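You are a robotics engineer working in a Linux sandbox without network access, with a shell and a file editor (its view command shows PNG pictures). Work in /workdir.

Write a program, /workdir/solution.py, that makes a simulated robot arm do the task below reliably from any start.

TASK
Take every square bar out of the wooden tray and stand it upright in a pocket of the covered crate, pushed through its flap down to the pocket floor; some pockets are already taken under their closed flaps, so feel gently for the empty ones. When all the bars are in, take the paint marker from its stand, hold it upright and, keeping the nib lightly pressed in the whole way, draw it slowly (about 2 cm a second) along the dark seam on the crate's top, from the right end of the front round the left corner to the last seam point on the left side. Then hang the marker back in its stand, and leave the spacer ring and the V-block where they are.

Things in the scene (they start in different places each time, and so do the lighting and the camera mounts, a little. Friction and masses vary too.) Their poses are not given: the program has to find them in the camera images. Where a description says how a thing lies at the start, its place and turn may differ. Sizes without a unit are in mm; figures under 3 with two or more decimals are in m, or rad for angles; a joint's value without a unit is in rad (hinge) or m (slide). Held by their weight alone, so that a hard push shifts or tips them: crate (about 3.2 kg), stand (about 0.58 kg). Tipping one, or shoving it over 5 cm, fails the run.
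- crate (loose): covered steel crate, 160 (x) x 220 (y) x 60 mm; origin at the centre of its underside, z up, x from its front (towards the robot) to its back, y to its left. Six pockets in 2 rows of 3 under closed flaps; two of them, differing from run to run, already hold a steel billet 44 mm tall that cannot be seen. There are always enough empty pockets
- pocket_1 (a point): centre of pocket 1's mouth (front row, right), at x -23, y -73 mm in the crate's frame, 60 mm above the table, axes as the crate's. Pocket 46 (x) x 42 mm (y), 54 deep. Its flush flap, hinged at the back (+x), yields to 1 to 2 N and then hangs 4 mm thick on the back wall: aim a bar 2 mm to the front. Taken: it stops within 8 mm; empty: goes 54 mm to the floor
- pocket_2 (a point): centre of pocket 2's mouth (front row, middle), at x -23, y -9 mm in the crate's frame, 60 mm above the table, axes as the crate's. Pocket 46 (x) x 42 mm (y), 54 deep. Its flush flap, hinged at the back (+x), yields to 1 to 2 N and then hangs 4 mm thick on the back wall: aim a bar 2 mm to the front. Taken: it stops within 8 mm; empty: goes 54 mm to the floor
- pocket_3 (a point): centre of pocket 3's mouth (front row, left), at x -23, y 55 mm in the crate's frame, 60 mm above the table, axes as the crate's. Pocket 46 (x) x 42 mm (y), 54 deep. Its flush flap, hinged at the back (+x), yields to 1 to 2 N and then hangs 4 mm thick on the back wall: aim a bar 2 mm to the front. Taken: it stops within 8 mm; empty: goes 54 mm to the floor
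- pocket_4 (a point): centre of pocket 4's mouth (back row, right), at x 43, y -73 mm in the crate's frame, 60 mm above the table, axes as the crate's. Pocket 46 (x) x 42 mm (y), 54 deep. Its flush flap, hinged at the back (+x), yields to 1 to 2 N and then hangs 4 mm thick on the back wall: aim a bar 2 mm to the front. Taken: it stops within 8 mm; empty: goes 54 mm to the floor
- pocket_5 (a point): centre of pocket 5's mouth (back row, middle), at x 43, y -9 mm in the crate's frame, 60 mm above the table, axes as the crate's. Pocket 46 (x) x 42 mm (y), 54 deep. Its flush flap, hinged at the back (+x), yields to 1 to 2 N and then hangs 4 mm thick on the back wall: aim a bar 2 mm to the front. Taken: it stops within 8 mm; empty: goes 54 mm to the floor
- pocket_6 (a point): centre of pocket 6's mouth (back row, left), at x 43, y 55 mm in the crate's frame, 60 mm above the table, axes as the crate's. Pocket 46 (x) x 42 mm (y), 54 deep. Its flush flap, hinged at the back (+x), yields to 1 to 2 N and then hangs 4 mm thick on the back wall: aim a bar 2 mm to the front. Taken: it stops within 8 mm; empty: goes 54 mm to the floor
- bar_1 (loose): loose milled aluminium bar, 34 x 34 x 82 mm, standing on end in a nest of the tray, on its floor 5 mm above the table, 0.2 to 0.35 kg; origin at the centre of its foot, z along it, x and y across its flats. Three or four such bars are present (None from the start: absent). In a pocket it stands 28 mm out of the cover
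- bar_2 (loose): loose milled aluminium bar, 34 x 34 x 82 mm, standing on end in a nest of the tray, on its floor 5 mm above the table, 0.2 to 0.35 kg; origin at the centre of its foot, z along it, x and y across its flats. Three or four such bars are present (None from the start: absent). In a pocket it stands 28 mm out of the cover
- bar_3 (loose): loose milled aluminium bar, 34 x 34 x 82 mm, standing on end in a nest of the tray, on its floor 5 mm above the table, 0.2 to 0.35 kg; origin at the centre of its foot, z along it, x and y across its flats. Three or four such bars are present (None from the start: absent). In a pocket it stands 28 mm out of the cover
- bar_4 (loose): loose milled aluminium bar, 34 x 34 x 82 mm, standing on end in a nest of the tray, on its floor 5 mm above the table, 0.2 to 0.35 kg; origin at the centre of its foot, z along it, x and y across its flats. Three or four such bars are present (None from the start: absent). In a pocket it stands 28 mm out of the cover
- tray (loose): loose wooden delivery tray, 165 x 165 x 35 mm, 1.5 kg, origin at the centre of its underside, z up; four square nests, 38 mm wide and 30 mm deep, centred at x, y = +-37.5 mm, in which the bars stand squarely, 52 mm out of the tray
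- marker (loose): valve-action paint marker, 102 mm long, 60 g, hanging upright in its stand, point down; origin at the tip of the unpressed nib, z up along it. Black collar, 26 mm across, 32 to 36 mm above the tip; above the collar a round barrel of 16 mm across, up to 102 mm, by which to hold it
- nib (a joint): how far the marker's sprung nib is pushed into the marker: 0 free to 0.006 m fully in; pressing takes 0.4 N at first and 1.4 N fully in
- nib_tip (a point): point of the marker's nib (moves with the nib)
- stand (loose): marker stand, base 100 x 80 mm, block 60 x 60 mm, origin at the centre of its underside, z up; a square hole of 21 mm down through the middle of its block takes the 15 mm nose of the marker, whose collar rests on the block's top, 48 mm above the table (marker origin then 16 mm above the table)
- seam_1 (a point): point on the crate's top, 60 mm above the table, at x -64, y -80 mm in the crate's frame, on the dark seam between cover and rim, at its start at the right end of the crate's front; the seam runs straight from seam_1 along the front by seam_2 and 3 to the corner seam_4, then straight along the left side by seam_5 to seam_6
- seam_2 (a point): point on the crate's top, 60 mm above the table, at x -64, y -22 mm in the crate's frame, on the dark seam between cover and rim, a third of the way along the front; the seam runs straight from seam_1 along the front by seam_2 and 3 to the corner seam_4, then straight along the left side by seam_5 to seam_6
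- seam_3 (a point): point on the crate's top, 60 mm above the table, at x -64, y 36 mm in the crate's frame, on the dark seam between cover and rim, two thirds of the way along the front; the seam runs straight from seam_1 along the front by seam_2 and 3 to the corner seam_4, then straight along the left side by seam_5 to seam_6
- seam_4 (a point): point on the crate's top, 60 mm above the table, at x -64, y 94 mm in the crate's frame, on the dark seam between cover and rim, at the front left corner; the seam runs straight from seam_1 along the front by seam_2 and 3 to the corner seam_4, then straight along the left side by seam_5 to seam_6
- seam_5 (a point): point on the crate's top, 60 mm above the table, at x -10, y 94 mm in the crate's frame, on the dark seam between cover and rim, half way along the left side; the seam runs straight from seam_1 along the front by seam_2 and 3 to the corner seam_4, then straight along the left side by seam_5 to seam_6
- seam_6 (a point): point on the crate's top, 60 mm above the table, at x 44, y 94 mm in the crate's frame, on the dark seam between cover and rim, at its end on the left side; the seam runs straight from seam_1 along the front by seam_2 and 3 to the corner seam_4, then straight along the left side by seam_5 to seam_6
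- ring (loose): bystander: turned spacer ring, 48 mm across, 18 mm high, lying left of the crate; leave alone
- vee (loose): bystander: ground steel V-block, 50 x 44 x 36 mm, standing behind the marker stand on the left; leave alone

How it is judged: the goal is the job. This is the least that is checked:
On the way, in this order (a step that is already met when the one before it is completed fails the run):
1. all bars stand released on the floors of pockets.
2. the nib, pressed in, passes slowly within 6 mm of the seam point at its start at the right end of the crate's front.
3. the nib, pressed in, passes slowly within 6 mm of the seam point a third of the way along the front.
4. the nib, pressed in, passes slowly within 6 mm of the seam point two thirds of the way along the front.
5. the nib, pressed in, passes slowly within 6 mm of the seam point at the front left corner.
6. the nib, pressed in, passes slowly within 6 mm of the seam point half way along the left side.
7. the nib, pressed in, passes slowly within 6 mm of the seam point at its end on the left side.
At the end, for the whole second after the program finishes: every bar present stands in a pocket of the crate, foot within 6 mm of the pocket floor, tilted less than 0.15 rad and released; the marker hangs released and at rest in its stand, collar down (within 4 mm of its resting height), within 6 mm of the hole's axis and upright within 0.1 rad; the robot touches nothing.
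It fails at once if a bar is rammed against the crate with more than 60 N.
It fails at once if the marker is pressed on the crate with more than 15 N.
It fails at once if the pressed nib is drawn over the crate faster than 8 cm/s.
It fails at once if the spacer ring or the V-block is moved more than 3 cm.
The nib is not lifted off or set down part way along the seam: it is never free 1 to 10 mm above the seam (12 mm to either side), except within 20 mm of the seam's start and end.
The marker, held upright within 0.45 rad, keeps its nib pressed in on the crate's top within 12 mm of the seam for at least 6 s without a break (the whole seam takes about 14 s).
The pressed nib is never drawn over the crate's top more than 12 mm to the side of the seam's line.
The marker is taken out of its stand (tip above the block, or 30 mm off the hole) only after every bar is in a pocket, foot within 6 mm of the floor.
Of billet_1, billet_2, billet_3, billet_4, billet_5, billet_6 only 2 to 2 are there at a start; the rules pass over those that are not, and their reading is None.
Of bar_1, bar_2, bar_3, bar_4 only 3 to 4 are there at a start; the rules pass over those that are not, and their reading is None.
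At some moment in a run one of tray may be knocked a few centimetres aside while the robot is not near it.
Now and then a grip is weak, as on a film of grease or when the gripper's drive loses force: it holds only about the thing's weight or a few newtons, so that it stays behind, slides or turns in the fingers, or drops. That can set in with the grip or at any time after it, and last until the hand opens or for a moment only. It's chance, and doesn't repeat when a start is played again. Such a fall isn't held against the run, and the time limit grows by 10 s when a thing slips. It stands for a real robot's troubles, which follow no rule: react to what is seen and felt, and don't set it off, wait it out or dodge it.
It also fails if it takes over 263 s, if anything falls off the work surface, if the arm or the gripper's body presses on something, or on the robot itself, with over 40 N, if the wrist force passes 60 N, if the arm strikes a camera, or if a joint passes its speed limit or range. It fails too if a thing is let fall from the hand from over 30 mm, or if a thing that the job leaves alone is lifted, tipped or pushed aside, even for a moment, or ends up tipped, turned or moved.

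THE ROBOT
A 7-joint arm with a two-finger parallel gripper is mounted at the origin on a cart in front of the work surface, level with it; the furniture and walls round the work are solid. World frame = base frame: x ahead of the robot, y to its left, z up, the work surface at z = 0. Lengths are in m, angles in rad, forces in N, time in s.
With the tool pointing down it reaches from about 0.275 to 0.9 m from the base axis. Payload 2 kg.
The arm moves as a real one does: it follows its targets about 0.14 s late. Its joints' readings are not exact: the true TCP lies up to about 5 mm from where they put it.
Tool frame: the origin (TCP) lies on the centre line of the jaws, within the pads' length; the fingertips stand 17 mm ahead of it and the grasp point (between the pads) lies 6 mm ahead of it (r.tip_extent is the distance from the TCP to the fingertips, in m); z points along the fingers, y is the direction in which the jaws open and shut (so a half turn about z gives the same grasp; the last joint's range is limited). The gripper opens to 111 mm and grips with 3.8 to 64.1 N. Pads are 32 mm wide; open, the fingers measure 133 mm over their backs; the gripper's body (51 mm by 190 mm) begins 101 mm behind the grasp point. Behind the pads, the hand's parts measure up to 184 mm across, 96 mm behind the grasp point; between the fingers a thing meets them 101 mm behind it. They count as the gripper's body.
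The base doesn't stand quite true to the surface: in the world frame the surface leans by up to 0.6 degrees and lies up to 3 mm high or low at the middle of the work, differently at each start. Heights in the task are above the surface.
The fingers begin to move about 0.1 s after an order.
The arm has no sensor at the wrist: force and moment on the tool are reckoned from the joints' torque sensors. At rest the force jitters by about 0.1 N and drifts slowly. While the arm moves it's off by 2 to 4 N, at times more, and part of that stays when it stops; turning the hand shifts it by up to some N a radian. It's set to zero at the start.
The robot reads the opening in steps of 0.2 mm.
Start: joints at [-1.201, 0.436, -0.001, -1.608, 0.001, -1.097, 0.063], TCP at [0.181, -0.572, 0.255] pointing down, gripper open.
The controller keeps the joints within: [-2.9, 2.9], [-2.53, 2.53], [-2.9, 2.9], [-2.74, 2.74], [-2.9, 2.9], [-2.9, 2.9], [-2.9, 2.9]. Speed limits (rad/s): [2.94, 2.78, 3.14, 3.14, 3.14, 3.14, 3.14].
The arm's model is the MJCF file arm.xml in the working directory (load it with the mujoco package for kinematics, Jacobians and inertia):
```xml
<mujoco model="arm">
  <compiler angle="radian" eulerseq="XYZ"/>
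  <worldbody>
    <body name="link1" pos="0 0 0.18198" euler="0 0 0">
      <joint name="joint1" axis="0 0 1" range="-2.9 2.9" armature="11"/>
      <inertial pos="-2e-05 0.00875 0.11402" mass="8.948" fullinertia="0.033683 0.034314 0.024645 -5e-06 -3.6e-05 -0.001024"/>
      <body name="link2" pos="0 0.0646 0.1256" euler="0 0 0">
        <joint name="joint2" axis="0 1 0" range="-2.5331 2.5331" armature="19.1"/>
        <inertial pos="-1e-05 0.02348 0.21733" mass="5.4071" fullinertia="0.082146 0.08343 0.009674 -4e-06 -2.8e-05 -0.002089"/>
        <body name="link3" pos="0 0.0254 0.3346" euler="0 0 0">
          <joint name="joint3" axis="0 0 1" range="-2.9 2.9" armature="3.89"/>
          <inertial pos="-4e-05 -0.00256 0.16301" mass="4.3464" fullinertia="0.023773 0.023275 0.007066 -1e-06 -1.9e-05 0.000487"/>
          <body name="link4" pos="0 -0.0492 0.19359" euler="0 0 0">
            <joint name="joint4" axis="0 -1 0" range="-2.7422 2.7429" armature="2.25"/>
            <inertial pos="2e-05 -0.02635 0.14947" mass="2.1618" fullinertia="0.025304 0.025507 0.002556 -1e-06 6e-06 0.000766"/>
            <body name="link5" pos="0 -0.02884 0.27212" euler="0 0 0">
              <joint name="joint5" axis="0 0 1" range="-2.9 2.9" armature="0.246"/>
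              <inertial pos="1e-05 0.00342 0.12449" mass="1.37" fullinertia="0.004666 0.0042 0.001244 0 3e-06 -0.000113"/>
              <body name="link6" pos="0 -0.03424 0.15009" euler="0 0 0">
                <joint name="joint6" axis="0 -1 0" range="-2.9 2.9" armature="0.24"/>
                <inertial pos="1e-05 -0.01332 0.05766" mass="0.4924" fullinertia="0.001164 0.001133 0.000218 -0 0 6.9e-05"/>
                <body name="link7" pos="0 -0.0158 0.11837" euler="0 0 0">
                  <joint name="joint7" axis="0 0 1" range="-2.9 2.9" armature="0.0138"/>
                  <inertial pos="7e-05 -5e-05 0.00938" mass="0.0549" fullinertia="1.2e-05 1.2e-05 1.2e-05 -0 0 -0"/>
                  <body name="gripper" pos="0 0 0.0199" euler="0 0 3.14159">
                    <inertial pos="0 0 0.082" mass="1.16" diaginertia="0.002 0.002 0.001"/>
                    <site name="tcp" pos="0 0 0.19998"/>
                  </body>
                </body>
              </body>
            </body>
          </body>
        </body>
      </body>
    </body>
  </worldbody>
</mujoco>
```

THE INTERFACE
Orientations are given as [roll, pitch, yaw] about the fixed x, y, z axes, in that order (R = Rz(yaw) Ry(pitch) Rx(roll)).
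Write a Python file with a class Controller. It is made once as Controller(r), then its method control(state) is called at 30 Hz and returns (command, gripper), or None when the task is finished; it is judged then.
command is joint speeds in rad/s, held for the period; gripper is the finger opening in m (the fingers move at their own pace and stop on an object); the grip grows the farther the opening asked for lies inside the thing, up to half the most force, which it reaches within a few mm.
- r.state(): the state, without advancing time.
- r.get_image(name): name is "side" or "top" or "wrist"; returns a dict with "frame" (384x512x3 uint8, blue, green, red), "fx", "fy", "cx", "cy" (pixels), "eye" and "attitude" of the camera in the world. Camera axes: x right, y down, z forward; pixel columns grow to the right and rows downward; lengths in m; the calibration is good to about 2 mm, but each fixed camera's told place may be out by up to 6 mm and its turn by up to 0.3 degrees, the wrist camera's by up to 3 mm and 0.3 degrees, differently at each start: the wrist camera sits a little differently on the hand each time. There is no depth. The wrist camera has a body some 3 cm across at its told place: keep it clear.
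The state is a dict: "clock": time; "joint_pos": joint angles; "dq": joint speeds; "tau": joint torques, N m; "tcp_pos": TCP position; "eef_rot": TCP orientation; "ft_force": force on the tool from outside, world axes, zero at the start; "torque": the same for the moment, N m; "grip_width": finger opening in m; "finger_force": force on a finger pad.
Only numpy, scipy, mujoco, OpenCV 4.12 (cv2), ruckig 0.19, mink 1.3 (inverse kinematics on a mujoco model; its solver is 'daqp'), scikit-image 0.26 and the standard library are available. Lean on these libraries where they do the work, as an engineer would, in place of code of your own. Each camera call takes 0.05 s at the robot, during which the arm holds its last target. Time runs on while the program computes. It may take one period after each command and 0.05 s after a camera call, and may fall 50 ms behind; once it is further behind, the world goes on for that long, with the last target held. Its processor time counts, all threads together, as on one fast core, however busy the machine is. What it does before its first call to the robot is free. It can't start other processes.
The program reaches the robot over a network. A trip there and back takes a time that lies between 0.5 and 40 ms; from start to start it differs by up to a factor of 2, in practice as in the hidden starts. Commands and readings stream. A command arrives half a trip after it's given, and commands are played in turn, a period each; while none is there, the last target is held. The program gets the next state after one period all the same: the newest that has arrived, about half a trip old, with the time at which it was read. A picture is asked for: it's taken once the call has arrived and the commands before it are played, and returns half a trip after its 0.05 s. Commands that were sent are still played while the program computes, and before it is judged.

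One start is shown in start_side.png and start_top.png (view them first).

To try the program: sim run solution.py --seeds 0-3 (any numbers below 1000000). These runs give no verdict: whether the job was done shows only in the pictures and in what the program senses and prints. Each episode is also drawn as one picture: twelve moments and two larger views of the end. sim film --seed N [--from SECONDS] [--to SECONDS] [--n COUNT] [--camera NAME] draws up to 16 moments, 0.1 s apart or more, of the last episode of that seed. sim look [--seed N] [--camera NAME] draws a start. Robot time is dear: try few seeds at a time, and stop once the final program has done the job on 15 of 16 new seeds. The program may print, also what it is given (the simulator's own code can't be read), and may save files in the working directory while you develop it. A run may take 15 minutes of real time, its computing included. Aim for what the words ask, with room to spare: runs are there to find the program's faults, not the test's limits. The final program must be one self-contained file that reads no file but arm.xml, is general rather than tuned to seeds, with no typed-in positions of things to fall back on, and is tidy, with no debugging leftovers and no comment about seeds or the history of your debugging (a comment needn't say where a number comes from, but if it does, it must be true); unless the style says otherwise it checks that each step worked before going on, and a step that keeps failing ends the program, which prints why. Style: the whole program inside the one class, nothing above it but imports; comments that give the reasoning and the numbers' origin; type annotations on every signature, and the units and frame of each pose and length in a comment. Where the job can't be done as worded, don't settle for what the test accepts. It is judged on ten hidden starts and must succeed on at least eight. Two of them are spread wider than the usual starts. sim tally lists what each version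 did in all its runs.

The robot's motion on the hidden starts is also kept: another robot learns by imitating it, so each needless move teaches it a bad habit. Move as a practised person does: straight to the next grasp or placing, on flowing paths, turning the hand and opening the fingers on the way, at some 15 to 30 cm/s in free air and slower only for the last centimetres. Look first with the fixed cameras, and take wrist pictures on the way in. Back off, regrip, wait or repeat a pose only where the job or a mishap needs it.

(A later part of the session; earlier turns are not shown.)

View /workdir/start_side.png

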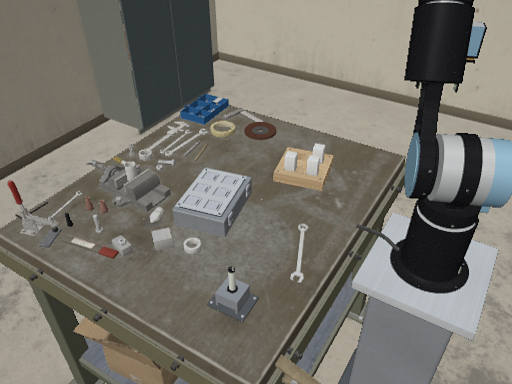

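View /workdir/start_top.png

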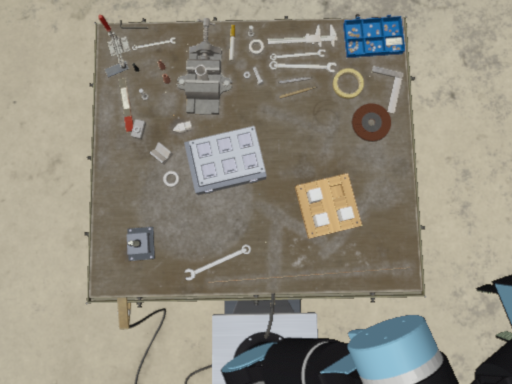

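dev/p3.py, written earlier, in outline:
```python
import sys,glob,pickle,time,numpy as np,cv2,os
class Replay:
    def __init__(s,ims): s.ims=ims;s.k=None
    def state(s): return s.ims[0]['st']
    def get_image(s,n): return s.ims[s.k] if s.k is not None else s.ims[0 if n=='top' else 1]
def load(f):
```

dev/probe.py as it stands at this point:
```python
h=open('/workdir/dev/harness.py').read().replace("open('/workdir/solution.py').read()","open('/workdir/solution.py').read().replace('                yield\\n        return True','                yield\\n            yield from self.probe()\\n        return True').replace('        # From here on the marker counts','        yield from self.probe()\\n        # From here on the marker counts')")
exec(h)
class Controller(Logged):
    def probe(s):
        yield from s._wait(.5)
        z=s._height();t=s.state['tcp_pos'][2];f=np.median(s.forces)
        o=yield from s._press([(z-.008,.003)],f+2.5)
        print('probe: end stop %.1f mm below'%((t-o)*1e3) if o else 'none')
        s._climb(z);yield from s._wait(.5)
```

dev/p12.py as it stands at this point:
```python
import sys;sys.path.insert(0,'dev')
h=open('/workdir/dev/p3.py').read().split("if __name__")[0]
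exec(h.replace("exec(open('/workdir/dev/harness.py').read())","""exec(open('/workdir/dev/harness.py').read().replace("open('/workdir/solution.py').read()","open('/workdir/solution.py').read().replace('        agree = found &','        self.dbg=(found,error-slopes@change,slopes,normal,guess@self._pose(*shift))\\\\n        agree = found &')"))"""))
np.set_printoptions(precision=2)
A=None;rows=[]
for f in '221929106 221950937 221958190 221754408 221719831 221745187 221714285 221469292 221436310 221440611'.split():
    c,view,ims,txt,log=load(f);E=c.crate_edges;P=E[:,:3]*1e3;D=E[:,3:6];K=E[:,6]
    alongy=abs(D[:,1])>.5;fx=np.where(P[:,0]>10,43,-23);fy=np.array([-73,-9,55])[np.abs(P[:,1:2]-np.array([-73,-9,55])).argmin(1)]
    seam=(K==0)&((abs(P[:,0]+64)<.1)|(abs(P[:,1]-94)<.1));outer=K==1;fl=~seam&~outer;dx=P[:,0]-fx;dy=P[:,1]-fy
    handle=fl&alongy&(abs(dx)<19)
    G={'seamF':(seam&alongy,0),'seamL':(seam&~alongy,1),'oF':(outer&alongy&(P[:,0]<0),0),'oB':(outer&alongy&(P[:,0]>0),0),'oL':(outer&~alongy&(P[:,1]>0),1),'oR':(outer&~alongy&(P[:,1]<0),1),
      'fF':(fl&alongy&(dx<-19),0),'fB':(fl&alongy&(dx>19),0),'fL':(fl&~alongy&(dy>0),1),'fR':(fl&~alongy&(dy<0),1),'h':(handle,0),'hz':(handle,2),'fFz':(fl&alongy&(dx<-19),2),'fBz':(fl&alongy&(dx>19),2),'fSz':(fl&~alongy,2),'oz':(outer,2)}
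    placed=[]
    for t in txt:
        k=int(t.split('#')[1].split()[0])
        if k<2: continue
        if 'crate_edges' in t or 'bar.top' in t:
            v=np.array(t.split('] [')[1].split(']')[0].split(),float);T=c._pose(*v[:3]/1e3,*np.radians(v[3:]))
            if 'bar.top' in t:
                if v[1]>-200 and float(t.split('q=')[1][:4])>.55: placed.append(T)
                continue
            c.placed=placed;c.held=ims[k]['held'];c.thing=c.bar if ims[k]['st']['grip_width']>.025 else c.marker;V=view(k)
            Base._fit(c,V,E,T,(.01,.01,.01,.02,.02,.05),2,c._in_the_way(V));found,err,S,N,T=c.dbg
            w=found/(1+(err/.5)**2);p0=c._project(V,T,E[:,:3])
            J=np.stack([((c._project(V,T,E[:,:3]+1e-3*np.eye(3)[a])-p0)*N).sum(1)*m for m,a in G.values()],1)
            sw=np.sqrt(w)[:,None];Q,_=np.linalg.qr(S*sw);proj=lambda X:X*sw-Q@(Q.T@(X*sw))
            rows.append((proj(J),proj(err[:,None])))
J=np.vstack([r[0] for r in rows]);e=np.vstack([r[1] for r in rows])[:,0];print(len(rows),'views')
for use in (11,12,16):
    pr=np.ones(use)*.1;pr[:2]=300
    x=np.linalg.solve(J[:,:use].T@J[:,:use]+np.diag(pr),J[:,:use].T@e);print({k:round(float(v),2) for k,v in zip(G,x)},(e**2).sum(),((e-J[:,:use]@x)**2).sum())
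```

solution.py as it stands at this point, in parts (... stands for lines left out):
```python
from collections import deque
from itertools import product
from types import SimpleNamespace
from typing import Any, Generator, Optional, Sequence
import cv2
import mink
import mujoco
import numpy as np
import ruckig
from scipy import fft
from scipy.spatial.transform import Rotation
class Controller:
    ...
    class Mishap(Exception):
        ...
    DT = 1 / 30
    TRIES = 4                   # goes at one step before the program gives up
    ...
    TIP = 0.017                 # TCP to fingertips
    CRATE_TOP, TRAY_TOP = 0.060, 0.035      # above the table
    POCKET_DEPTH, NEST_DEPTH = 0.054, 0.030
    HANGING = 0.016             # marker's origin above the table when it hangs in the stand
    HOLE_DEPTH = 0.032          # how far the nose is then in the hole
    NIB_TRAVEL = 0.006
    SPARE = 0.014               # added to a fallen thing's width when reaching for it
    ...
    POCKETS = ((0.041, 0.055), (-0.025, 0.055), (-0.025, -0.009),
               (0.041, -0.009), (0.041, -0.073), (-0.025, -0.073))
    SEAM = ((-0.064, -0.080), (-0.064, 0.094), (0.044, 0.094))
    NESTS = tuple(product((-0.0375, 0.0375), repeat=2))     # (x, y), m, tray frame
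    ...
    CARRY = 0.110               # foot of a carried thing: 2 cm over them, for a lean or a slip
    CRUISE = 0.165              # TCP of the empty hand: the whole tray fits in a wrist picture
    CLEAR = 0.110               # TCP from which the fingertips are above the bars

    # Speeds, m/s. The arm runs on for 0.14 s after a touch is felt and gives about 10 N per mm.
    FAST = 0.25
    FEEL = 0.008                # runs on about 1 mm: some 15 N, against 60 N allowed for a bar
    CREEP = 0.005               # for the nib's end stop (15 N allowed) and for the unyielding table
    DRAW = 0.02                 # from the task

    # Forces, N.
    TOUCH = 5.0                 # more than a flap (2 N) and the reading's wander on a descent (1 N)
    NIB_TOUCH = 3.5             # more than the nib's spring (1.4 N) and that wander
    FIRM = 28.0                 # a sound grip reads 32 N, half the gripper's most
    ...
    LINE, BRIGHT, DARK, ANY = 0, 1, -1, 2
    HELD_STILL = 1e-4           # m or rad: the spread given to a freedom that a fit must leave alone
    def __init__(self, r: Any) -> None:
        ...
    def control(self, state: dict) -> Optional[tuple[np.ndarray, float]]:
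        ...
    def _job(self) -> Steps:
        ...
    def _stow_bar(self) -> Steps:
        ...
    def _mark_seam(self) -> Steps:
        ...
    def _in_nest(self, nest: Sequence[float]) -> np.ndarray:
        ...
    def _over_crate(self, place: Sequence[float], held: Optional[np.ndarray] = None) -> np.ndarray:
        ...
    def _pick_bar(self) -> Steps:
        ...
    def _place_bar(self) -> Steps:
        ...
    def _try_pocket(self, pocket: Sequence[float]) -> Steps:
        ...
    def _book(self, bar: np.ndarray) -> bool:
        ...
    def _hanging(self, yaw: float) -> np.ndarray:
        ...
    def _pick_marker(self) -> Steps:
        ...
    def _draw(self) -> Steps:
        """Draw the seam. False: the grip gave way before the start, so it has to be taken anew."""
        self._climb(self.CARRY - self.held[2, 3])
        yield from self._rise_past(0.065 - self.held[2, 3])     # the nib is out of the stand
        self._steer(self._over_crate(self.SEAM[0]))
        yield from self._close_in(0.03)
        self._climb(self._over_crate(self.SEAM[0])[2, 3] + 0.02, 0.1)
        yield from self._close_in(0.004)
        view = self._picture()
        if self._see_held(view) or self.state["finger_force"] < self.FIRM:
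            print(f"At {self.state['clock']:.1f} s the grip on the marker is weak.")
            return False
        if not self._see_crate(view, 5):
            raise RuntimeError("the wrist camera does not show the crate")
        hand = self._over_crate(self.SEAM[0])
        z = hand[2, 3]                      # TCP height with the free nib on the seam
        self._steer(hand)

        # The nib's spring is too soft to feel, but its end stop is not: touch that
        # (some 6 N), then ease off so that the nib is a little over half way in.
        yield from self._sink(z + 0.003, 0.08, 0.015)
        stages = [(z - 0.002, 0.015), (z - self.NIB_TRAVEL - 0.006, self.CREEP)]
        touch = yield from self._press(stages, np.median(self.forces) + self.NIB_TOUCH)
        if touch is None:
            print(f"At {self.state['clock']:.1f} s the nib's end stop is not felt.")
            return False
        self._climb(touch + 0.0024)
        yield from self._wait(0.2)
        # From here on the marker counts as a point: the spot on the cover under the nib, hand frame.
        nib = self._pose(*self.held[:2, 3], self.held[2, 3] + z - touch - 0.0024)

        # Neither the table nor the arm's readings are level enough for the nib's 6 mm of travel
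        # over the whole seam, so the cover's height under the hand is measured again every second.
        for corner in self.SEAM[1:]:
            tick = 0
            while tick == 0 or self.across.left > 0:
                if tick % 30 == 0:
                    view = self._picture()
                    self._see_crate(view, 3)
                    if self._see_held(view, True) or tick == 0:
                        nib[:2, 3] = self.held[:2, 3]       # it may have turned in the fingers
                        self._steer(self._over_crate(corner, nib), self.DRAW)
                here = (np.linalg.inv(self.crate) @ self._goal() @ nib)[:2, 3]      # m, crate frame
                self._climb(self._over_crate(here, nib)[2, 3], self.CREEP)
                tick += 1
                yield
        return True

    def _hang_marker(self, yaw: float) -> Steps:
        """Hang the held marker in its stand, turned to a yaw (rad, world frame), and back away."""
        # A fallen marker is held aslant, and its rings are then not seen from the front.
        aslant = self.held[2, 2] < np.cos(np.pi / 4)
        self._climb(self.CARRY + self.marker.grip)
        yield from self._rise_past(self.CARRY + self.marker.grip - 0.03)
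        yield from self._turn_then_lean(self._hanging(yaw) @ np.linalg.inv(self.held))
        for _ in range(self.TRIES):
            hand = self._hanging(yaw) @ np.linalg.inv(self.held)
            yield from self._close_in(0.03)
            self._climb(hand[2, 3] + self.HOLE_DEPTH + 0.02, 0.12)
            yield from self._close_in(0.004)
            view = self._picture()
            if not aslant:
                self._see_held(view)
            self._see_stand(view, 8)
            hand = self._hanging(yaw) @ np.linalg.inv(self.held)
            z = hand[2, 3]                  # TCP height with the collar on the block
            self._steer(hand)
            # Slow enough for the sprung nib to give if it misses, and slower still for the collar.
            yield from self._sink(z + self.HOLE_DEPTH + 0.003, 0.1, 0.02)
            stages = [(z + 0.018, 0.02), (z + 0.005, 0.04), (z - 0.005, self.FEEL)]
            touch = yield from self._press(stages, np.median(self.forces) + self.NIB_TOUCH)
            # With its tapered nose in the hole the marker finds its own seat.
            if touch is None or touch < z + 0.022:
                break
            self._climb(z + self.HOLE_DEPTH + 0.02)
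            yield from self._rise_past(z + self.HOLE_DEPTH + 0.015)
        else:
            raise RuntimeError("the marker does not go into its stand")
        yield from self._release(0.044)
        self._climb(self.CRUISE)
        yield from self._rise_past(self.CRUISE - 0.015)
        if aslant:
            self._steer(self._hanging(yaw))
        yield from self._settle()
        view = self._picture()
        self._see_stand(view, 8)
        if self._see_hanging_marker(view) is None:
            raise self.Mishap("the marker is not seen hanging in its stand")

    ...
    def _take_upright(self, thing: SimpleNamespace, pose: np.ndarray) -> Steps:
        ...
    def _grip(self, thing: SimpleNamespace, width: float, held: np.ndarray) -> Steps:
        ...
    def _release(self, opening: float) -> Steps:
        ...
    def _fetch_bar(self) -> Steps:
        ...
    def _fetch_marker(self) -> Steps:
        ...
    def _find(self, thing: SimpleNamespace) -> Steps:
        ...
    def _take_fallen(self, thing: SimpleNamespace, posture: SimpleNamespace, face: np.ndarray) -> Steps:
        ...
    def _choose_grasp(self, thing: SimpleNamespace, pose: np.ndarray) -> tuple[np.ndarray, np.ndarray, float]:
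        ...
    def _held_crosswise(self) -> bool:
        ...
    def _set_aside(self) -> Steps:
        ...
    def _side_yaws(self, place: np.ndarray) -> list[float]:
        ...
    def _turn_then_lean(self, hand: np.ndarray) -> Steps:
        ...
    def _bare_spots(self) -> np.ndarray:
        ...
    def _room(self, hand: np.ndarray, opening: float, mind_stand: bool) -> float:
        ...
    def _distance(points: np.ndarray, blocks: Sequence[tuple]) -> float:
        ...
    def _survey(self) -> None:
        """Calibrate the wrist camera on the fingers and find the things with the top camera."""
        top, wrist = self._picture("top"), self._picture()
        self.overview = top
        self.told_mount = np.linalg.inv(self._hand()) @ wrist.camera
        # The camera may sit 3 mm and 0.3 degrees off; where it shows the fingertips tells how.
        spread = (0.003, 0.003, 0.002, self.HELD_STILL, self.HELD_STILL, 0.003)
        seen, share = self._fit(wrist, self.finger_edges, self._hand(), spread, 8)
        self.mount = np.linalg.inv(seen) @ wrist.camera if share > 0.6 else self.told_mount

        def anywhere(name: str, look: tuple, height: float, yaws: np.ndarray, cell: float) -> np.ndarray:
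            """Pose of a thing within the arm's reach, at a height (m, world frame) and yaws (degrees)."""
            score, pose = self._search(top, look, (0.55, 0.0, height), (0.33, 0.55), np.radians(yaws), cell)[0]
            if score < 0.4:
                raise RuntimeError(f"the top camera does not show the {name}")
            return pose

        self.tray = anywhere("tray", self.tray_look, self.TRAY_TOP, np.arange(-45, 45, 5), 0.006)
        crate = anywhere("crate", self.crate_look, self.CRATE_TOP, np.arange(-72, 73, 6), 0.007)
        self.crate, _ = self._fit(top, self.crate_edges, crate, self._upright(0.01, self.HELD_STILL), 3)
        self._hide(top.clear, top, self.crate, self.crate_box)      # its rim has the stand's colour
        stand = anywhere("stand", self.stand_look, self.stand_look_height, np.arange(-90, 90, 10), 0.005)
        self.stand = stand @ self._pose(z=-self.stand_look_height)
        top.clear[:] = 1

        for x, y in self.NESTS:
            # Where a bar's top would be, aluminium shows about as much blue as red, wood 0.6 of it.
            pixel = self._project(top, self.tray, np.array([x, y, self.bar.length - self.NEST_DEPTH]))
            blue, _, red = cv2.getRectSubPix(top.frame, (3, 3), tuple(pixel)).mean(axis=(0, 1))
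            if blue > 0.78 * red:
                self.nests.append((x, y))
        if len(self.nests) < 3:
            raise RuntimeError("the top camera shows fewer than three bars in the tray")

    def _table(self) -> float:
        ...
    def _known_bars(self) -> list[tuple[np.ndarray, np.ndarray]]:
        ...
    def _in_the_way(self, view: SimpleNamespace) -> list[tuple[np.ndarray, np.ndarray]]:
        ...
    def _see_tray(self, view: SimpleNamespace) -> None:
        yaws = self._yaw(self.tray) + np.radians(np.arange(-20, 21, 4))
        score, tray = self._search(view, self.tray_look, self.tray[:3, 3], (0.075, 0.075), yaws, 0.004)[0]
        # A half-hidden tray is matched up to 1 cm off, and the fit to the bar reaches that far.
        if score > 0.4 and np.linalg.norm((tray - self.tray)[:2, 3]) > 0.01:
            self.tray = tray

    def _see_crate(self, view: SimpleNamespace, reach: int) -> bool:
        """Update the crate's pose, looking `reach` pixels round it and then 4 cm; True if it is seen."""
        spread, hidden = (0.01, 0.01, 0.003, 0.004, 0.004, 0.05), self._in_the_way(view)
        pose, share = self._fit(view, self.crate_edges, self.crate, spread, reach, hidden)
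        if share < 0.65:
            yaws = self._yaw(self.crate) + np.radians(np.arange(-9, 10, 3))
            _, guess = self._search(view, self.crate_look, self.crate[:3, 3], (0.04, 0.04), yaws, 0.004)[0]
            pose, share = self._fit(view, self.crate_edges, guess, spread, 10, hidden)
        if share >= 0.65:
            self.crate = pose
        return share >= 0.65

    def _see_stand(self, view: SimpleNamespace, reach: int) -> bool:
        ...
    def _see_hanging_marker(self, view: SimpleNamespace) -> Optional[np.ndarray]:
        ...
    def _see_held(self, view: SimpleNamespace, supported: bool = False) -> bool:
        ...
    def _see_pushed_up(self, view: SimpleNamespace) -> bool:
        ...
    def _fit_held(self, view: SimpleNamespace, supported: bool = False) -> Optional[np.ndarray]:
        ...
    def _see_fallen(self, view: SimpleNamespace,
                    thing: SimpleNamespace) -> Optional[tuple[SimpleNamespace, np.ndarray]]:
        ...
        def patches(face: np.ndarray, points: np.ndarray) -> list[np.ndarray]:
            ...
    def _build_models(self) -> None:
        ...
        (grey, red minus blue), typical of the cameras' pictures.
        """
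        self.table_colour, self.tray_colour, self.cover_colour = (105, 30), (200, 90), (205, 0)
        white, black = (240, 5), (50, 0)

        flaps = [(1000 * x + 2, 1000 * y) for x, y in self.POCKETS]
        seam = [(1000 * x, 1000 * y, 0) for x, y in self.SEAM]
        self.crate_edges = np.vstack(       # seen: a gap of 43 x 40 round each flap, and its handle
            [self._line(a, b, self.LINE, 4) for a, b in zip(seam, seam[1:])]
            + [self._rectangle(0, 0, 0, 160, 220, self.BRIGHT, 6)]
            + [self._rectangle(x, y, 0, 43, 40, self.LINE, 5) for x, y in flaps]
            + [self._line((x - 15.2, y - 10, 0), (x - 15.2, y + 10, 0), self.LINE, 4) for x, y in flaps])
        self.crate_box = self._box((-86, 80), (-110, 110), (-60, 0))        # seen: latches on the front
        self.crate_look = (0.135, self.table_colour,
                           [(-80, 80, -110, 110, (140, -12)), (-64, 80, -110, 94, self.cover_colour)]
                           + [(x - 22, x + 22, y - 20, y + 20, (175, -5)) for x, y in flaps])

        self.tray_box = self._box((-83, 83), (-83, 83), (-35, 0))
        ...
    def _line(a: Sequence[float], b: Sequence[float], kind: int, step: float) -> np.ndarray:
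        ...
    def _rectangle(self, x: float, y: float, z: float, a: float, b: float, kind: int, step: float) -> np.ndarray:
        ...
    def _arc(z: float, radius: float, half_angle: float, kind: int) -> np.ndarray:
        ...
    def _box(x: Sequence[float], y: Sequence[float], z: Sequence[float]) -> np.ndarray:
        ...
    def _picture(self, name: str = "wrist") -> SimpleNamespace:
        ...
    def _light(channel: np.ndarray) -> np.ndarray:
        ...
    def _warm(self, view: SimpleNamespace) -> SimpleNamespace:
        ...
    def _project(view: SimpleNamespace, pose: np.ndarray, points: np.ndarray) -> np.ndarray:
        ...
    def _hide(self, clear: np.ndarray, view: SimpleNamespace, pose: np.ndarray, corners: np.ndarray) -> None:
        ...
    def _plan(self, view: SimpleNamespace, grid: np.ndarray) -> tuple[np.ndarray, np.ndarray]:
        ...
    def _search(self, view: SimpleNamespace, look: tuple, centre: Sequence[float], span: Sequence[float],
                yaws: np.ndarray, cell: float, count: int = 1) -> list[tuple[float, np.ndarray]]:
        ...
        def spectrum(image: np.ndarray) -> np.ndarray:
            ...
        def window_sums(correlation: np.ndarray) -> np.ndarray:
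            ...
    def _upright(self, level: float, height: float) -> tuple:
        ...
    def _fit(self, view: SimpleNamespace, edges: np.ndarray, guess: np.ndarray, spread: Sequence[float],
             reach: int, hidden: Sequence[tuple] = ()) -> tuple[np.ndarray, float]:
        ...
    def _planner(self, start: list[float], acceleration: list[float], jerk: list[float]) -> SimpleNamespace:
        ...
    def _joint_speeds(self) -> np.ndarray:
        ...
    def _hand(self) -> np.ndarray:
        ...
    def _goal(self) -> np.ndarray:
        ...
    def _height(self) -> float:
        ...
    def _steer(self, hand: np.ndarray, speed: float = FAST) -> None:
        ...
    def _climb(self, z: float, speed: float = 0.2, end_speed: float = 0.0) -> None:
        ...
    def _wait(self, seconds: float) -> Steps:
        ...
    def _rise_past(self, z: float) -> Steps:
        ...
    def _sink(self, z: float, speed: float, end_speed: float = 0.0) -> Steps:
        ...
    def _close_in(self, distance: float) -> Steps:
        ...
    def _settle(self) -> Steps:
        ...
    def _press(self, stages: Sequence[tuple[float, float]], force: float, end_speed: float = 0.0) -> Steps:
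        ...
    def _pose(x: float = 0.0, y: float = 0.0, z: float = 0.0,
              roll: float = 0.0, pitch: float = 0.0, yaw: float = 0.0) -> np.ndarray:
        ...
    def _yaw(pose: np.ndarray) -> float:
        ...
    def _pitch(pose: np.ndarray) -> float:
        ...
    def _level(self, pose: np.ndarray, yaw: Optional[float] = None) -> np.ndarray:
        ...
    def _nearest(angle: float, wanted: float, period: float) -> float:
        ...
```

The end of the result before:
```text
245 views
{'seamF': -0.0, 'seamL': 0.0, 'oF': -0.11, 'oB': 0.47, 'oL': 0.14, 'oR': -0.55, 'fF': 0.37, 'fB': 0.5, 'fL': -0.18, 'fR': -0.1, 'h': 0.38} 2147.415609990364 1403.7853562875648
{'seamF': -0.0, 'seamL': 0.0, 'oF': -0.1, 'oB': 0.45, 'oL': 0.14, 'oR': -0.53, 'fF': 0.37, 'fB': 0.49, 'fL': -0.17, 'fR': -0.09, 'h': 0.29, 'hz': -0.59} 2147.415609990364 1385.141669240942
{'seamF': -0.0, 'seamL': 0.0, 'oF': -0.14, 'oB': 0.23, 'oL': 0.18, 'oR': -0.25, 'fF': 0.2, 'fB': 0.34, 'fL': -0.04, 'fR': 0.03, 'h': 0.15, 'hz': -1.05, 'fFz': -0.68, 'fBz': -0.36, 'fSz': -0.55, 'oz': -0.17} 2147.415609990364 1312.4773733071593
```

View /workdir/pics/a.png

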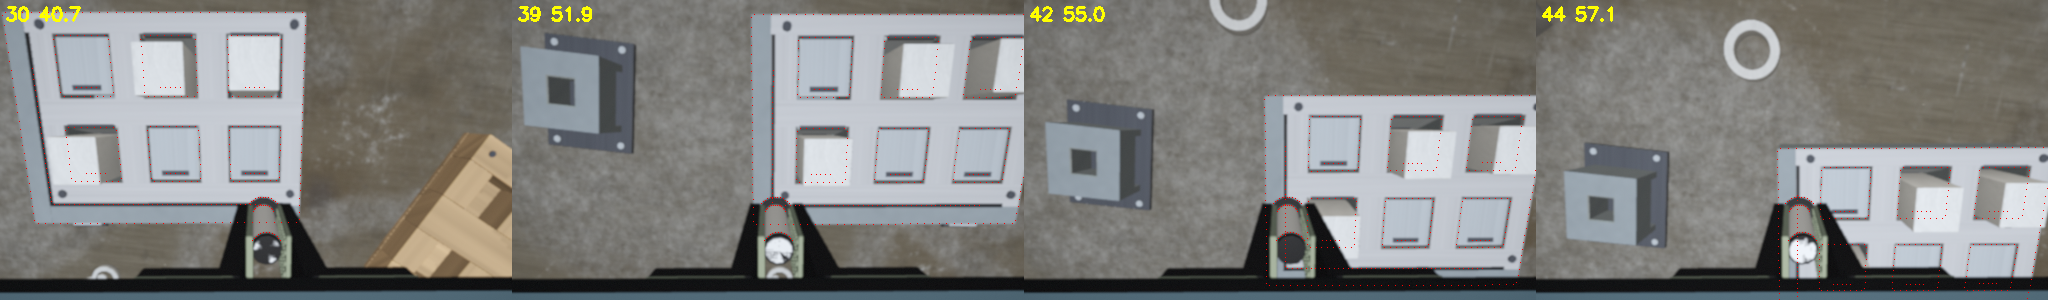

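```bash
cd /workdir && cat > dev/p13.py <<'E'
import sys;sys.path.insert(0,'dev')
from p3 import *
def model(c,v):
    flaps=[(1000*x+2,1000*y) for x,y in c.POCKETS];seam=[(1000*x,1000*y,0) for x,y in c.SEAM]
    ox,oy,oa,ob,fx,fy,fz,fa,fb,hx,hz={0:(0,0,160,220,0,0,0,43,40,-15.2,0),1:(.2,-.2,160.6,220.7,.43,-.14,0,43.1,39.9,-14.8,0),2:(0,0,160.4,220.4,.27,0,-.5,43.1,39.9,-15.05,-1)}[v]
    return np.vstack([c._line(a,b,c.LINE,4) for a,b in zip(seam,seam[1:])]+[c._rectangle(ox,oy,0,oa,ob,c.BRIGHT,6)]+[c._rectangle(x+fx,y+fy,fz,fa,fb,c.LINE,5) for x,y in flaps]+[c._line((x+hx,y-10,hz),(x+hx,y+10,hz),c.LINE,4) for x,y in flaps])
truth={'221929106':(130.4,129.9,129.9),'221950937':(130,131.3,132.5),'221958190':(133.7,132.3,133.3)}
for f in list(truth)+'221754408 221719831 221745187 221714285'.split():
    c,view,ims,txt,log=load(f);placed=[];seq=[]
    for t in txt:
        k=int(t.split('#')[1].split()[0])
        if k>1 and ('crate_edges' in t or 'bar.top' in t):
            v=np.array(t.split('] [')[1].split(']')[0].split(),float);T=c._pose(*v[:3]/1e3,*np.radians(v[3:]))
            if 'bar.top' in t:
                if v[1]>-200 and float(t.split('q=')[1][:4])>.55: placed.append(T)
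            elif ims[k]['st']['grip_width']<.025: seq.append((k,T))
    c.placed=placed;c.thing=c.marker;print(f,np.subtract(truth[f],truth[f][0]) if f in truth else '')
    for v,tilt in ((0,.004),(0,.0003),(1,.004),(1,.0003),(2,.004),(2,.0003)):
        E=model(c,v);T=seq[0][1];o=[]
        for i,(k,_) in enumerate(seq):
            c.held=ims[k]['held'];V=view(k);tl=tilt if i>1 else .004
            T,q=Base._fit(c,V,E,T,(.01,.01,.003,tl,tl,.05),3,c._in_the_way(V))
            p=np.linalg.inv(T)@V.hand@c._pose(z=-.07);o.append((T@c._pose(*p[:2,3]))[2,3]*1e3)
        o=np.array(o);print('  ',v,tilt,(o-o[1])[[0,3,5,7,9,10,11,12,13,14,15]])
E
python dev/p13.py
```

```text
221929106 [ 0.  -0.5 -0.5]
   0 0.004 [ 0.2 -0.  -0.1 -0.3 -0.7 -0.  -0.1 -0.6 -1.6 -2.6 -2.2]
   0 0.0003 [ 0.2 -0.1 -0.2 -0.5 -0.8 -0.9 -0.9 -1.2 -1.5 -2.  -1.9]
   1 0.004 [ 0.2  0.1 -0.  -0.2 -0.8 -0.5 -0.4 -0.6 -1.1 -1.8 -1.4]
   1 0.0003 [ 0.2  0.  -0.  -0.2 -0.5 -0.6 -0.5 -0.6 -0.7 -0.8 -0.7]
   2 0.004 [ 0.2 -0.1 -0.3 -0.5 -0.9 -0.7 -0.7 -0.7 -0.9 -1.2 -0.7]
   2 0.0003 [ 0.2 -0.1 -0.3 -0.6 -1.  -1.  -1.  -1.  -1.1 -1.1 -1. ]
221950937 [0.  1.3 2.5]
   0 0.004 [0.5 0.4 0.7 0.9 1.4 1.5 1.5 1.4 1.  0.9 0.8]
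   0 0.0003 [0.5 0.3 0.6 0.7 0.9 0.9 1.1 1.4 1.3 1.2 1.4]
   1 0.004 [0.5 0.5 0.9 1.  1.3 1.3 1.6 1.8 1.6 1.4 1.4]
   1 0.0003 [0.5 0.4 0.8 1.  1.3 1.3 1.6 2.  1.9 1.9 2.2]
   2 0.004 [0.5 0.4 0.7 0.8 1.2 1.2 1.5 1.8 1.8 1.8 2.1]
   2 0.0003 [0.5 0.3 0.6 0.7 0.9 0.9 1.3 1.7 1.8 1.9 2.3]
221958190 [ 0.  -1.4 -0.4]
   0 0.004 [ 0.1 -0.1 -0.4 -0.8 -1.3 -1.  -1.1 -1.3 -2.2 -2.4 -2.2]
   0 0.0003 [ 0.1 -0.3 -0.6 -1.  -1.4 -1.5 -1.6 -1.5 -2.1 -2.1 -1.7]
   1 0.004 [ 0.2 -0.  -0.3 -0.6 -1.3 -1.2 -1.1 -1.  -1.4 -1.6 -1.3]
   1 0.0003 [ 0.2 -0.1 -0.3 -0.7 -1.  -1.2 -1.  -0.8 -1.  -1.  -0.6]
   2 0.004 [ 0.2 -0.2 -0.6 -0.9 -1.5 -1.5 -1.4 -1.1 -1.2 -1.2 -0.8]
   2 0.0003 [ 0.2 -0.3 -0.6 -1.  -1.5 -1.6 -1.4 -1.2 -1.1 -1.1 -0.7]
221754408 
   0 0.004 [0.4 0.2 0.5 0.8 1.3 1.7 1.5 1.4 0.8 0.3 0. ]
   0 0.0003 [0.4 0.3 0.4 0.6 0.7 0.7 0.7 0.8 0.4 0.4 0.5]
   1 0.004 [0.3 0.4 0.7 0.8 1.1 1.3 1.2 1.2 0.7 0.5 0.5]
   1 0.0003 [0.3 0.4 0.7 0.9 1.2 1.2 1.2 1.3 1.2 1.3 1.4]
   2 0.004 [0.4 0.2 0.5 0.6 0.9 0.9 0.9 1.1 0.8 0.8 1. ]
   2 0.0003 [0.4 0.3 0.4 0.6 0.8 0.8 0.8 1.  0.9 1.  1. ]
221719831 
   0 0.004 [ 0.3  0.1  0.4  0.5  0.7  1.2  1.1  0.8  0.3 -0.5 -0.7]
   0 0.0003 [ 0.3  0.2  0.4  0.5  0.5  0.5  0.5  0.4  0.3 -0.   0. ]
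   1 0.004 [0.3 0.2 0.5 0.7 0.7 0.9 0.8 0.8 0.7 0.2 0.2]
   1 0.0003 [0.3 0.3 0.5 0.7 0.8 0.9 0.9 0.9 0.9 0.8 0.8]
   2 0.004 [0.3 0.1 0.3 0.5 0.6 0.6 0.7 0.8 0.8 0.8 0.9]
   2 0.0003 [0.3 0.2 0.3 0.4 0.4 0.5 0.6 0.6 0.6 0.5 0.5]
221745187 
   0 0.004 [ 0.2 -0.1 -0.1 -0.1  0.   0.5  0.5  0.7 -0.1 -0.9 -1.1]
   0 0.0003 [ 0.2 -0.  -0.  -0.1 -0.2 -0.2 -0.3 -0.3 -0.6 -1.  -1. ]
   1 0.004 [ 0.1  0.1  0.1 -0.  -0.1  0.   0.   0.3 -0.2 -0.7 -0.8]
   1 0.0003 [ 0.1  0.1  0.1  0.1 -0.  -0.1 -0.1  0.  -0.1 -0.2 -0.2]
   2 0.004 [ 0.2 -0.  -0.  -0.1 -0.2 -0.1 -0.2  0.3  0.  -0.   0. ]
   2 0.0003 [ 0.2 -0.  -0.1 -0.2 -0.4 -0.3 -0.3 -0.2 -0.3 -0.3 -0.3]
221714285 
   0 0.004 [0.4 0.2 0.5 0.8 1.2 1.7 1.8 1.6 0.6 0.2 0.1]
   0 0.0003 [0.4 0.3 0.5 0.6 0.8 0.8 0.9 1.1 0.9 1.  1.3]
   1 0.004 [0.3 0.4 0.7 0.9 1.1 1.3 1.5 1.7 0.8 0.8 0.9]
   1 0.0003 [0.3 0.4 0.7 0.9 1.1 1.1 1.4 1.7 1.7 1.9 2.2]
   2 0.004 [0.4 0.3 0.5 0.7 1.  1.  1.3 1.7 1.  1.4 1.6]
   2 0.0003 [0.4 0.3 0.5 0.6 0.7 0.8 1.  1.3 1.4 1.7 1.9]
```

```bash
cd /workdir && python - <<'E'
exec(open('dev/ed.py').read())
rep('''        self.crate_edges = np.vstack(       # seen: a gap of 43 x 40 round each flap, and its handle
''','''        # Seen: the gap round each flap, its handle, and the tenths by which the outline looks larger.
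        # They matter, as the crate's apparent size gives its height: 0.5 in 220 is 0.6 mm.
        self.crate_edges = np.vstack(
''')
rep("self._rectangle(0, 0, 0, 160, 220, self.BRIGHT, 6)","self._rectangle(0.2, -0.2, 0, 160.6, 220.7, self.BRIGHT, 6)")
rep("self._rectangle(x, y, 0, 43, 40, self.LINE, 5)","self._rectangle(x + 0.4, y - 0.1, 0, 43, 40, self.LINE, 5)")
rep("(x - 15.2, y - 10, 0), (x - 15.2, y + 10, 0)","(x - 14.8, y - 10, 0), (x - 14.8, y + 10, 0)")
rep('''    def _see_crate(self, view: SimpleNamespace, reach: int) -> bool:
        """Update the crate's pose, looking `reach` pixels round it and then 4 cm; True if it is seen."""
        spread, hidden = (0.01, 0.01, 0.003, 0.004, 0.004, 0.05), self._in_the_way(view)
''','''    def _see_crate(self, view: SimpleNamespace, reach: int, lean: float = 0.004) -> bool:
        """Update the crate's pose, looking `reach` pixels round it and then 4 cm; True if it is seen.

        `lean` (rad) is how far its known lean may be out.
        """
        spread, hidden = (0.01, 0.01, 0.003, lean, lean, 0.05), self._in_the_way(view)
''')
rep('''                    self._see_crate(view, 3)
''','''                    self._see_crate(view, 3, 0.0003)        # too little stays in view to tell its lean
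''')
save()
E
sim run dev/probe.py --seeds 110-112
```

```text
seed 110: ran (67.38 s, 0.1 s of it while the program computed)
  peaks (forces smoothed over 0.04 s; joint_speed as a share of its limit): {'wrist_N': 16.68, 'joint_speed': 0.18}
  printed:
    probe: end stop 2.2 mm below
    probe: end stop 2.9 mm below
    probe: end stop 2.7 mm below
    Done: 3 bars stand in the crate, the seam is drawn, the marker is back.
    /workdir/data/r_222215600.pkl
seed 111: ran (66.58 s)
  peaks (forces smoothed over 0.04 s; joint_speed as a share of its limit): {'wrist_N': 16.05, 'joint_speed': 0.16}
  printed:
    probe: end stop 2.1 mm below
    probe: end stop 2.7 mm below
    probe: end stop 2.2 mm below
    Done: 3 bars stand in the crate, the seam is drawn, the marker is back.
    /workdir/data/r_222214545.pkl
seed 112: ran (65.82 s)
  peaks (forces smoothed over 0.04 s; joint_speed as a share of its limit): {'wrist_N': 17.3, 'joint_speed': 0.29}
  printed:
    probe: end stop 2.3 mm below
    probe: end stop 3.1 mm below
    probe: end stop 2.7 mm below
    Done: 3 bars stand in the crate, the seam is drawn, the marker is back.
    /workdir/data/r_222219425.pkl
seed 110 drawn, picture: /workdir/pics/film_44_110.png
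seed 111 drawn, picture: /workdir/pics/film_44_111.png
seed 112 drawn, picture: /workdir/pics/film_44_112.png
3 run
```

```bash
cd /workdir && cat > dev/p14.py <<'E'
import pickle,glob,numpy as np,sys
np.set_printoptions(precision=1,suppress=True)
for f in sorted(glob.glob('data/r_22*'))[4:]:
    log,ims,txt,fits=pickle.load(open(f,'rb'))
    t=np.array([l['clock'] for l in log]);F=np.array([l['ft_force'] for l in log]);w=np.array([l['grip_width'] for l in log]);z=np.array([l['tcp_pos'][2] for l in log])
    o=[]
    for x in txt:
        if 'press' in x and not x.endswith('None'):
            t0=float(x.split()[0]);i=np.searchsorted(t,t0);base=np.median(F[i-25:i-8,2]);o.append('%s%.0f'%('M' if w[i]<.025 else 'b',F[i:i+12,2].max()-base))
    n=np.linalg.norm(F,axis=1);print(f[7:-4],' '.join(o),'peak %.0f at %.1f w %.0f'%(n.max(),t[n.argmax()],w[n.argmax()]*1e3),F[n.argmax()])
E
python dev/p14.py
```

```text
221356516 b12 b67 peak 67 at 18.3 w 34 [-19.5   5.   64.1]
221436310 b7 b18 b19 M5 M18 peak 18 at 30.0 w 34 [-6.2 -2.1 17.1]
221440611 b14 b18 b17 M5 M18 peak 17 at 58.3 w 15 [-1.4 -0.  16.9]
221469292 b13 b15 b16 b11 b14 M5 M10 peak 15 at 27.6 w 34 [-0.4  2.  15.2]
221714285 b18 b18 b22 b18 M6 M13 peak 21 at 21.1 w 34 [-4.2 -1.3 20.1]
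221719831 b13 b12 b15 b12 M4 M12 peak 13 at 21.4 w 34 [-1.8  1.1 13.2]
221745187 b12 b15 b15 b12 b12 M5 M18 peak 19 at 69.3 w 15 [-4.5 -2.6 17.9]
221754408 b13 b16 b14 b11 b10 b12 b10 b15 M5 M14 peak 15 at 80.5 w 15 [-1.2 -1.5 14.7]
221929106 b15 b25 b6 b16 b19 M5 M5 M4 M5 M14 peak 23 at 10.7 w 34 [-1.6  2.4 22.6]
221950937 b18 b17 b23 b15 b19 b24 M6 M5 M4 M5 M15 peak 21 at 21.0 w 34 [-3.  -1.5 20.3]
221958190 b14 b6 b14 b13 b15 b17 M5 M4 M4 M4 M9 peak 16 at 39.5 w 34 [-2.5 -1.9 15.5]
222214545 b15 b20 b20 b12 b16 M6 M4 M4 M4 M12 peak 18 at 11.1 w 34 [-5.1  2.4 17.5]
222215600 b13 b15 b12 b11 b11 M4 M4 M4 M4 M19 peak 18 at 65.2 w 15 [-1.6  1.8 18.3]
222219425 b16 b19 b22 b17 M5 M4 M4 M4 M11 peak 19 at 20.8 w 34 [-2.6  0.3 19.3]
```

```bash
cd /workdir && python - <<'E'
exec(open('dev/ed.py').read())
rep("(z + 0.005, 0.04), (z - 0.005, self.FEEL)]","(z + 0.004, 0.04), (z - 0.005, self.CREEP)]")
rep("# for the nib's end stop (15 N allowed) and for the unyielding table","# for the nib's end stop (15 N allowed), the stand and the table")
save()
import ast,re
t=ast.parse(s)
print([type(n).__name__ for n in t.body])
for n in ast.walk(t):
    if isinstance(n,ast.FunctionDef):
        if n.returns is None or any(a.annotation is None and a.arg!='self' for a in n.args.args): print('ann',n.name)
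        if s.count(n.name)<2: print('unused',n.name)
        st={x.id for x in ast.walk(n) if isinstance(x,ast.Name) and isinstance(x.ctx,ast.Store)}|{a.arg for a in n.args.args};ld={x.id for x in ast.walk(n) if isinstance(x,ast.Name) and isinstance(x.ctx,ast.Load)}
        if st-ld-{'_','self'}: print(n.name,st-ld)
for a in set(re.findall(r'self\.(\w+)',s))|set(re.findall(r'^    ([A-Z_]+)\b',s,re.M)):
    if len(re.findall(r'\b'+a+r'\b',s))<2: print('once',a)
print([(i+1,len(l)) for i,l in enumerate(s.split('\n')) if len(l)>120], re.findall(r'.*(?:seed|debug).*',s))
E
sed -n 215,275p solution.py; sim run solution.py --seeds 200-203
```

```text
['ImportFrom', 'ImportFrom', 'ImportFrom', 'ImportFrom', 'Import', 'Import', 'Import', 'Import', 'Import', 'ImportFrom', 'ImportFrom', 'ClassDef']
unused __init__
[] []
        tray_yaw = self._nearest(self._yaw(bar), self._yaw(self.tray), np.pi / 2)
        self.tray = self._level(bar, tray_yaw) @ self._pose(-nest[0], -nest[1], self.NEST_DEPTH)
        yield from self._take_upright(self.bar, bar)

    def _place_bar(self) -> Steps:
        self._climb(self.CARRY - self.held[2, 3])
        # From here the foot is over the other bars before it has gone 2 cm sideways.
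        yield from self._rise_past(0.055 - self.held[2, 3])
        self._steer(self._over_crate(self.pockets[0]))
        yield from self._close_in(0.12)
        view = self._picture()
        self._see_held(view)
        self._see_crate(view, 16)
        for _ in range(2 * len(self.pockets)):
            if (yield from self._try_pocket(self.pockets[0])):
                break
            self.pockets.rotate(-1)
            if np.linalg.norm(np.subtract(self.pockets[0], self.pockets[-1])) > 0.07:
                # Not an adjoining pocket (their pitch is 66 mm at most): bars may be in the way.
                self._climb(self.CARRY - self.held[2, 3])
                yield from self._rise_past(self.CARRY - 0.015 - self.held[2, 3])
        else:
            raise RuntimeError("no pocket takes the bar")
        expected = self._hand() @ self.held
        yield from self._release(0.044)     # 5 mm each side leaves room to the next bar, 30 mm off
        view = self._picture()
        spread = (0.003, 0.002, 0.006, 0.01, 0.02, 0.05)
        fits = (self._fit(tinted, self.bar.top, expected, spread, 8) for tinted in (view, self._warm(view)))
        if not any(share > 0.55 and self._book(bar) for bar, share in fits):
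            raise self.Mishap("a bar is not seen on its pocket's floor")

    def _try_pocket(self, pocket: Sequence[float]) -> Steps:
        """Feel a pocket (m, crate frame). True: the bar is in it. False: the bar is above it again."""
        self._steer(self._over_crate(pocket))
        yield from self._close_in(0.03)
        self._climb(self._over_crate(pocket)[2, 3] + 0.012, 0.12)
        yield from self._close_in(0.004)
        view = self._picture()
        self._see_held(view)
        if not self._see_crate(view, 5):
            raise RuntimeError("the wrist camera does not show the crate")
        hand = self._over_crate(pocket)
        z = hand[2, 3]                      # TCP height with the foot on the flap
        self._steer(hand)
        yield from self._sink(z + 0.001, 0.1, self.FEEL)
        free = np.median(self.forces)
        # A taken pocket stops the bar within 8 mm; the arm trails its goal by about 1 mm.
        touch = yield from self._press([(z - 0.010, self.FEEL)], free + self.TOUCH, self.FEEL)
        # In a weak grip the fingers would slide down a stopped bar without feeling it.
        if touch is None and not self._see_pushed_up(self._picture()):
            # Slow again for the last 7 mm; never so far that the fingertips reach the cover.
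            floor = z - self.POCKET_DEPTH
            end = max(floor - 0.006, (self.crate @ self._pose(*pocket))[2, 3] + self.TIP)
            stages = [(max(floor + 0.007, end + 0.003), 0.055), (max(floor, end) + 0.002, 0.02), (end, self.FEEL)]
            touch = yield from self._press(stages, free + self.TOUCH)
            # A bar that has slid down in the fingers, 22 mm at most, meets the floor that much sooner.
            if touch is None or touch < floor + 0.024:
                return True
        self._climb(z + 0.012)
        yield from self._rise_past(z + 0.004)
        return False
seed 200: ran (70.9 s)
  peaks (forces smoothed over 0.04 s; joint_speed as a share of its limit): {'wrist_N': 12.72, 'joint_speed': 0.16}
  printed:
    Done: 4 bars stand in the crate, the seam is drawn, the marker is back.
seed 201: ran (60.18 s)
  peaks (forces smoothed over 0.04 s; joint_speed as a share of its limit): {'wrist_N': 14.48, 'joint_speed': 0.18}
  printed:
    Done: 3 bars stand in the crate, the seam is drawn, the marker is back.
seed 202: ran (70.51 s, 0.05 s of it while the program computed)
  peaks (forces smoothed over 0.04 s; joint_speed as a share of its limit): {'wrist_N': 19.17, 'joint_speed': 0.18}
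  printed:
    Done: 4 bars stand in the crate, the seam is drawn, the marker is back.
seed 203: ran (61.57 s, 0.05 s of it while the program computed)
  peaks (forces smoothed over 0.04 s; joint_speed as a share of its limit): {'wrist_N': 17.24, 'joint_speed': 0.22}
  printed:
    Done: 3 bars stand in the crate, the seam is drawn, the marker is back.
seed 200 drawn, picture: /workdir/pics/film_48_200.png
seed 201 drawn, picture: /workdir/pics/film_48_201.png
seed 202 drawn, picture: /workdir/pics/film_48_202.png
seed 203 drawn, picture: /workdir/pics/film_48_203.png
4 run
```

View /workdir/pics/film_48_200.png

```bash
cd /workdir && sim run solution.py --seeds 204-207
```

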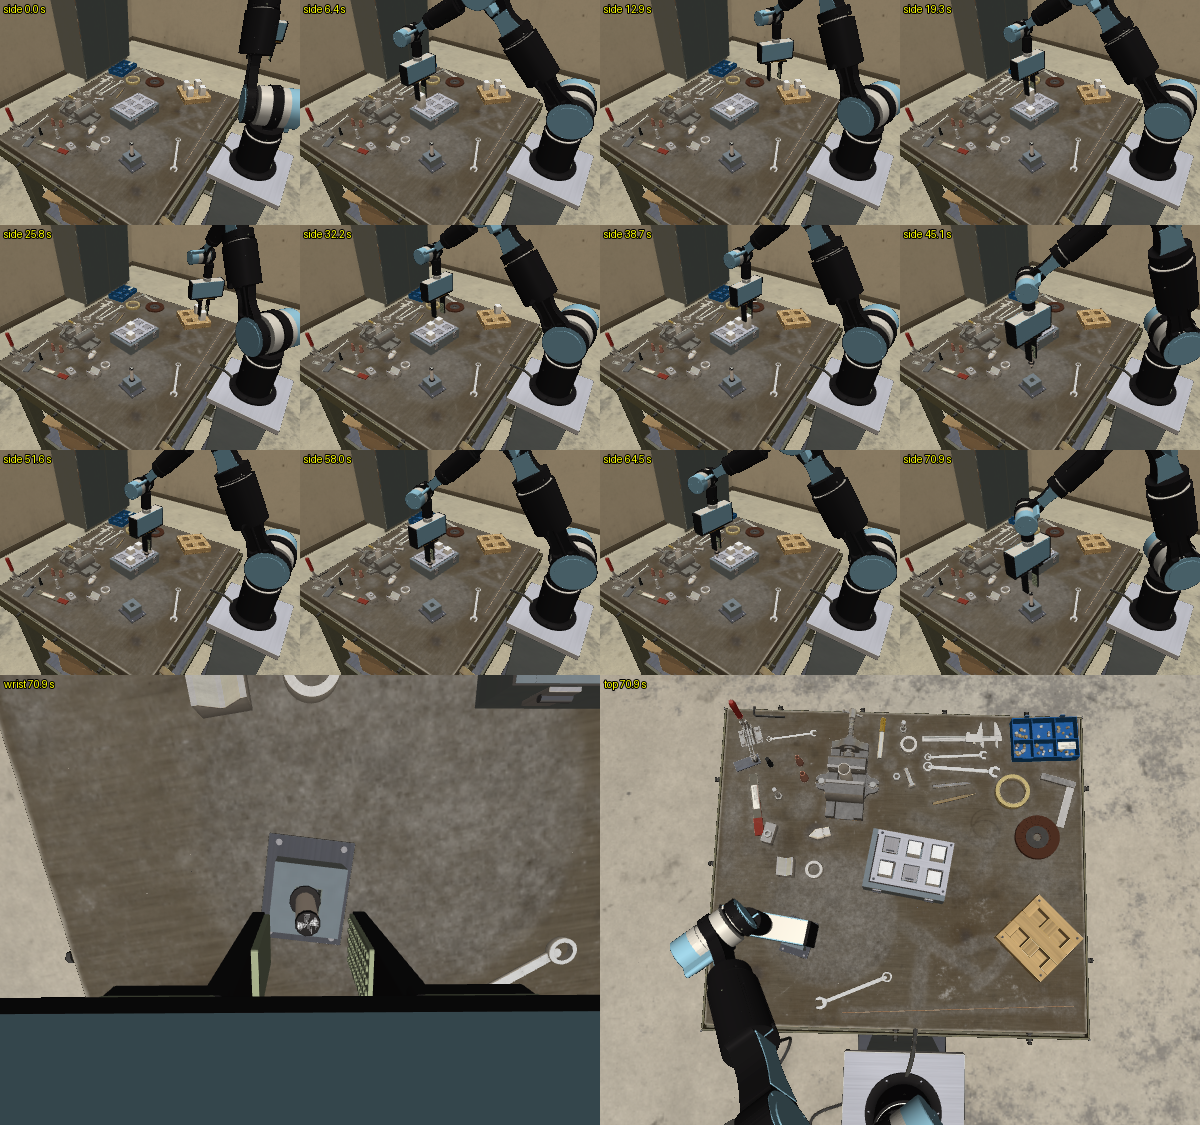

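```text
seed 204: ran (60.28 s)
  peaks (forces smoothed over 0.04 s; joint_speed as a share of its limit): {'wrist_N': 20.19, 'joint_speed': 0.19}
  printed:
    Done: 3 bars stand in the crate, the seam is drawn, the marker is back.
seed 205: ran (70.17 s, 1.19 s of it while the program computed)
  peaks (forces smoothed over 0.04 s; joint_speed as a share of its limit): {'wrist_N': 50.04, 'joint_speed': 0.19}
  printed:
    At 3.7 s the grip on the bar gives way.
    At 16.4 s a bar is not seen on its pocket's floor.
    At 28.0 s a bar is not seen on its pocket's floor.
    At 38.1 s a bar is not seen on its pocket's floor.
    Done: 3 bars stand in the crate, the seam is drawn, the marker is back.
seed 206: ran (66.67 s)
  peaks (forces smoothed over 0.04 s; joint_speed as a share of its limit): {'wrist_N': 9.96, 'joint_speed': 0.29}
  printed:
    At 33.3 s the grip on the marker is weak.
    Done: 3 bars stand in the crate, the seam is drawn, the marker is back.
seed 207: ran (62.08 s)
  peaks (forces smoothed over 0.04 s; joint_speed as a share of its limit): {'wrist_N': 12.97, 'joint_speed': 0.2}
  printed:
    Done: 3 bars stand in the crate, the seam is drawn, the marker is back.
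seed 204 drawn, picture: /workdir/pics/film_52_204.png
seed 205 drawn, picture: /workdir/pics/film_52_205.png
seed 206 drawn, picture: /workdir/pics/film_52_206.png
seed 207 drawn, picture: /workdir/pics/film_52_207.png
4 run
```

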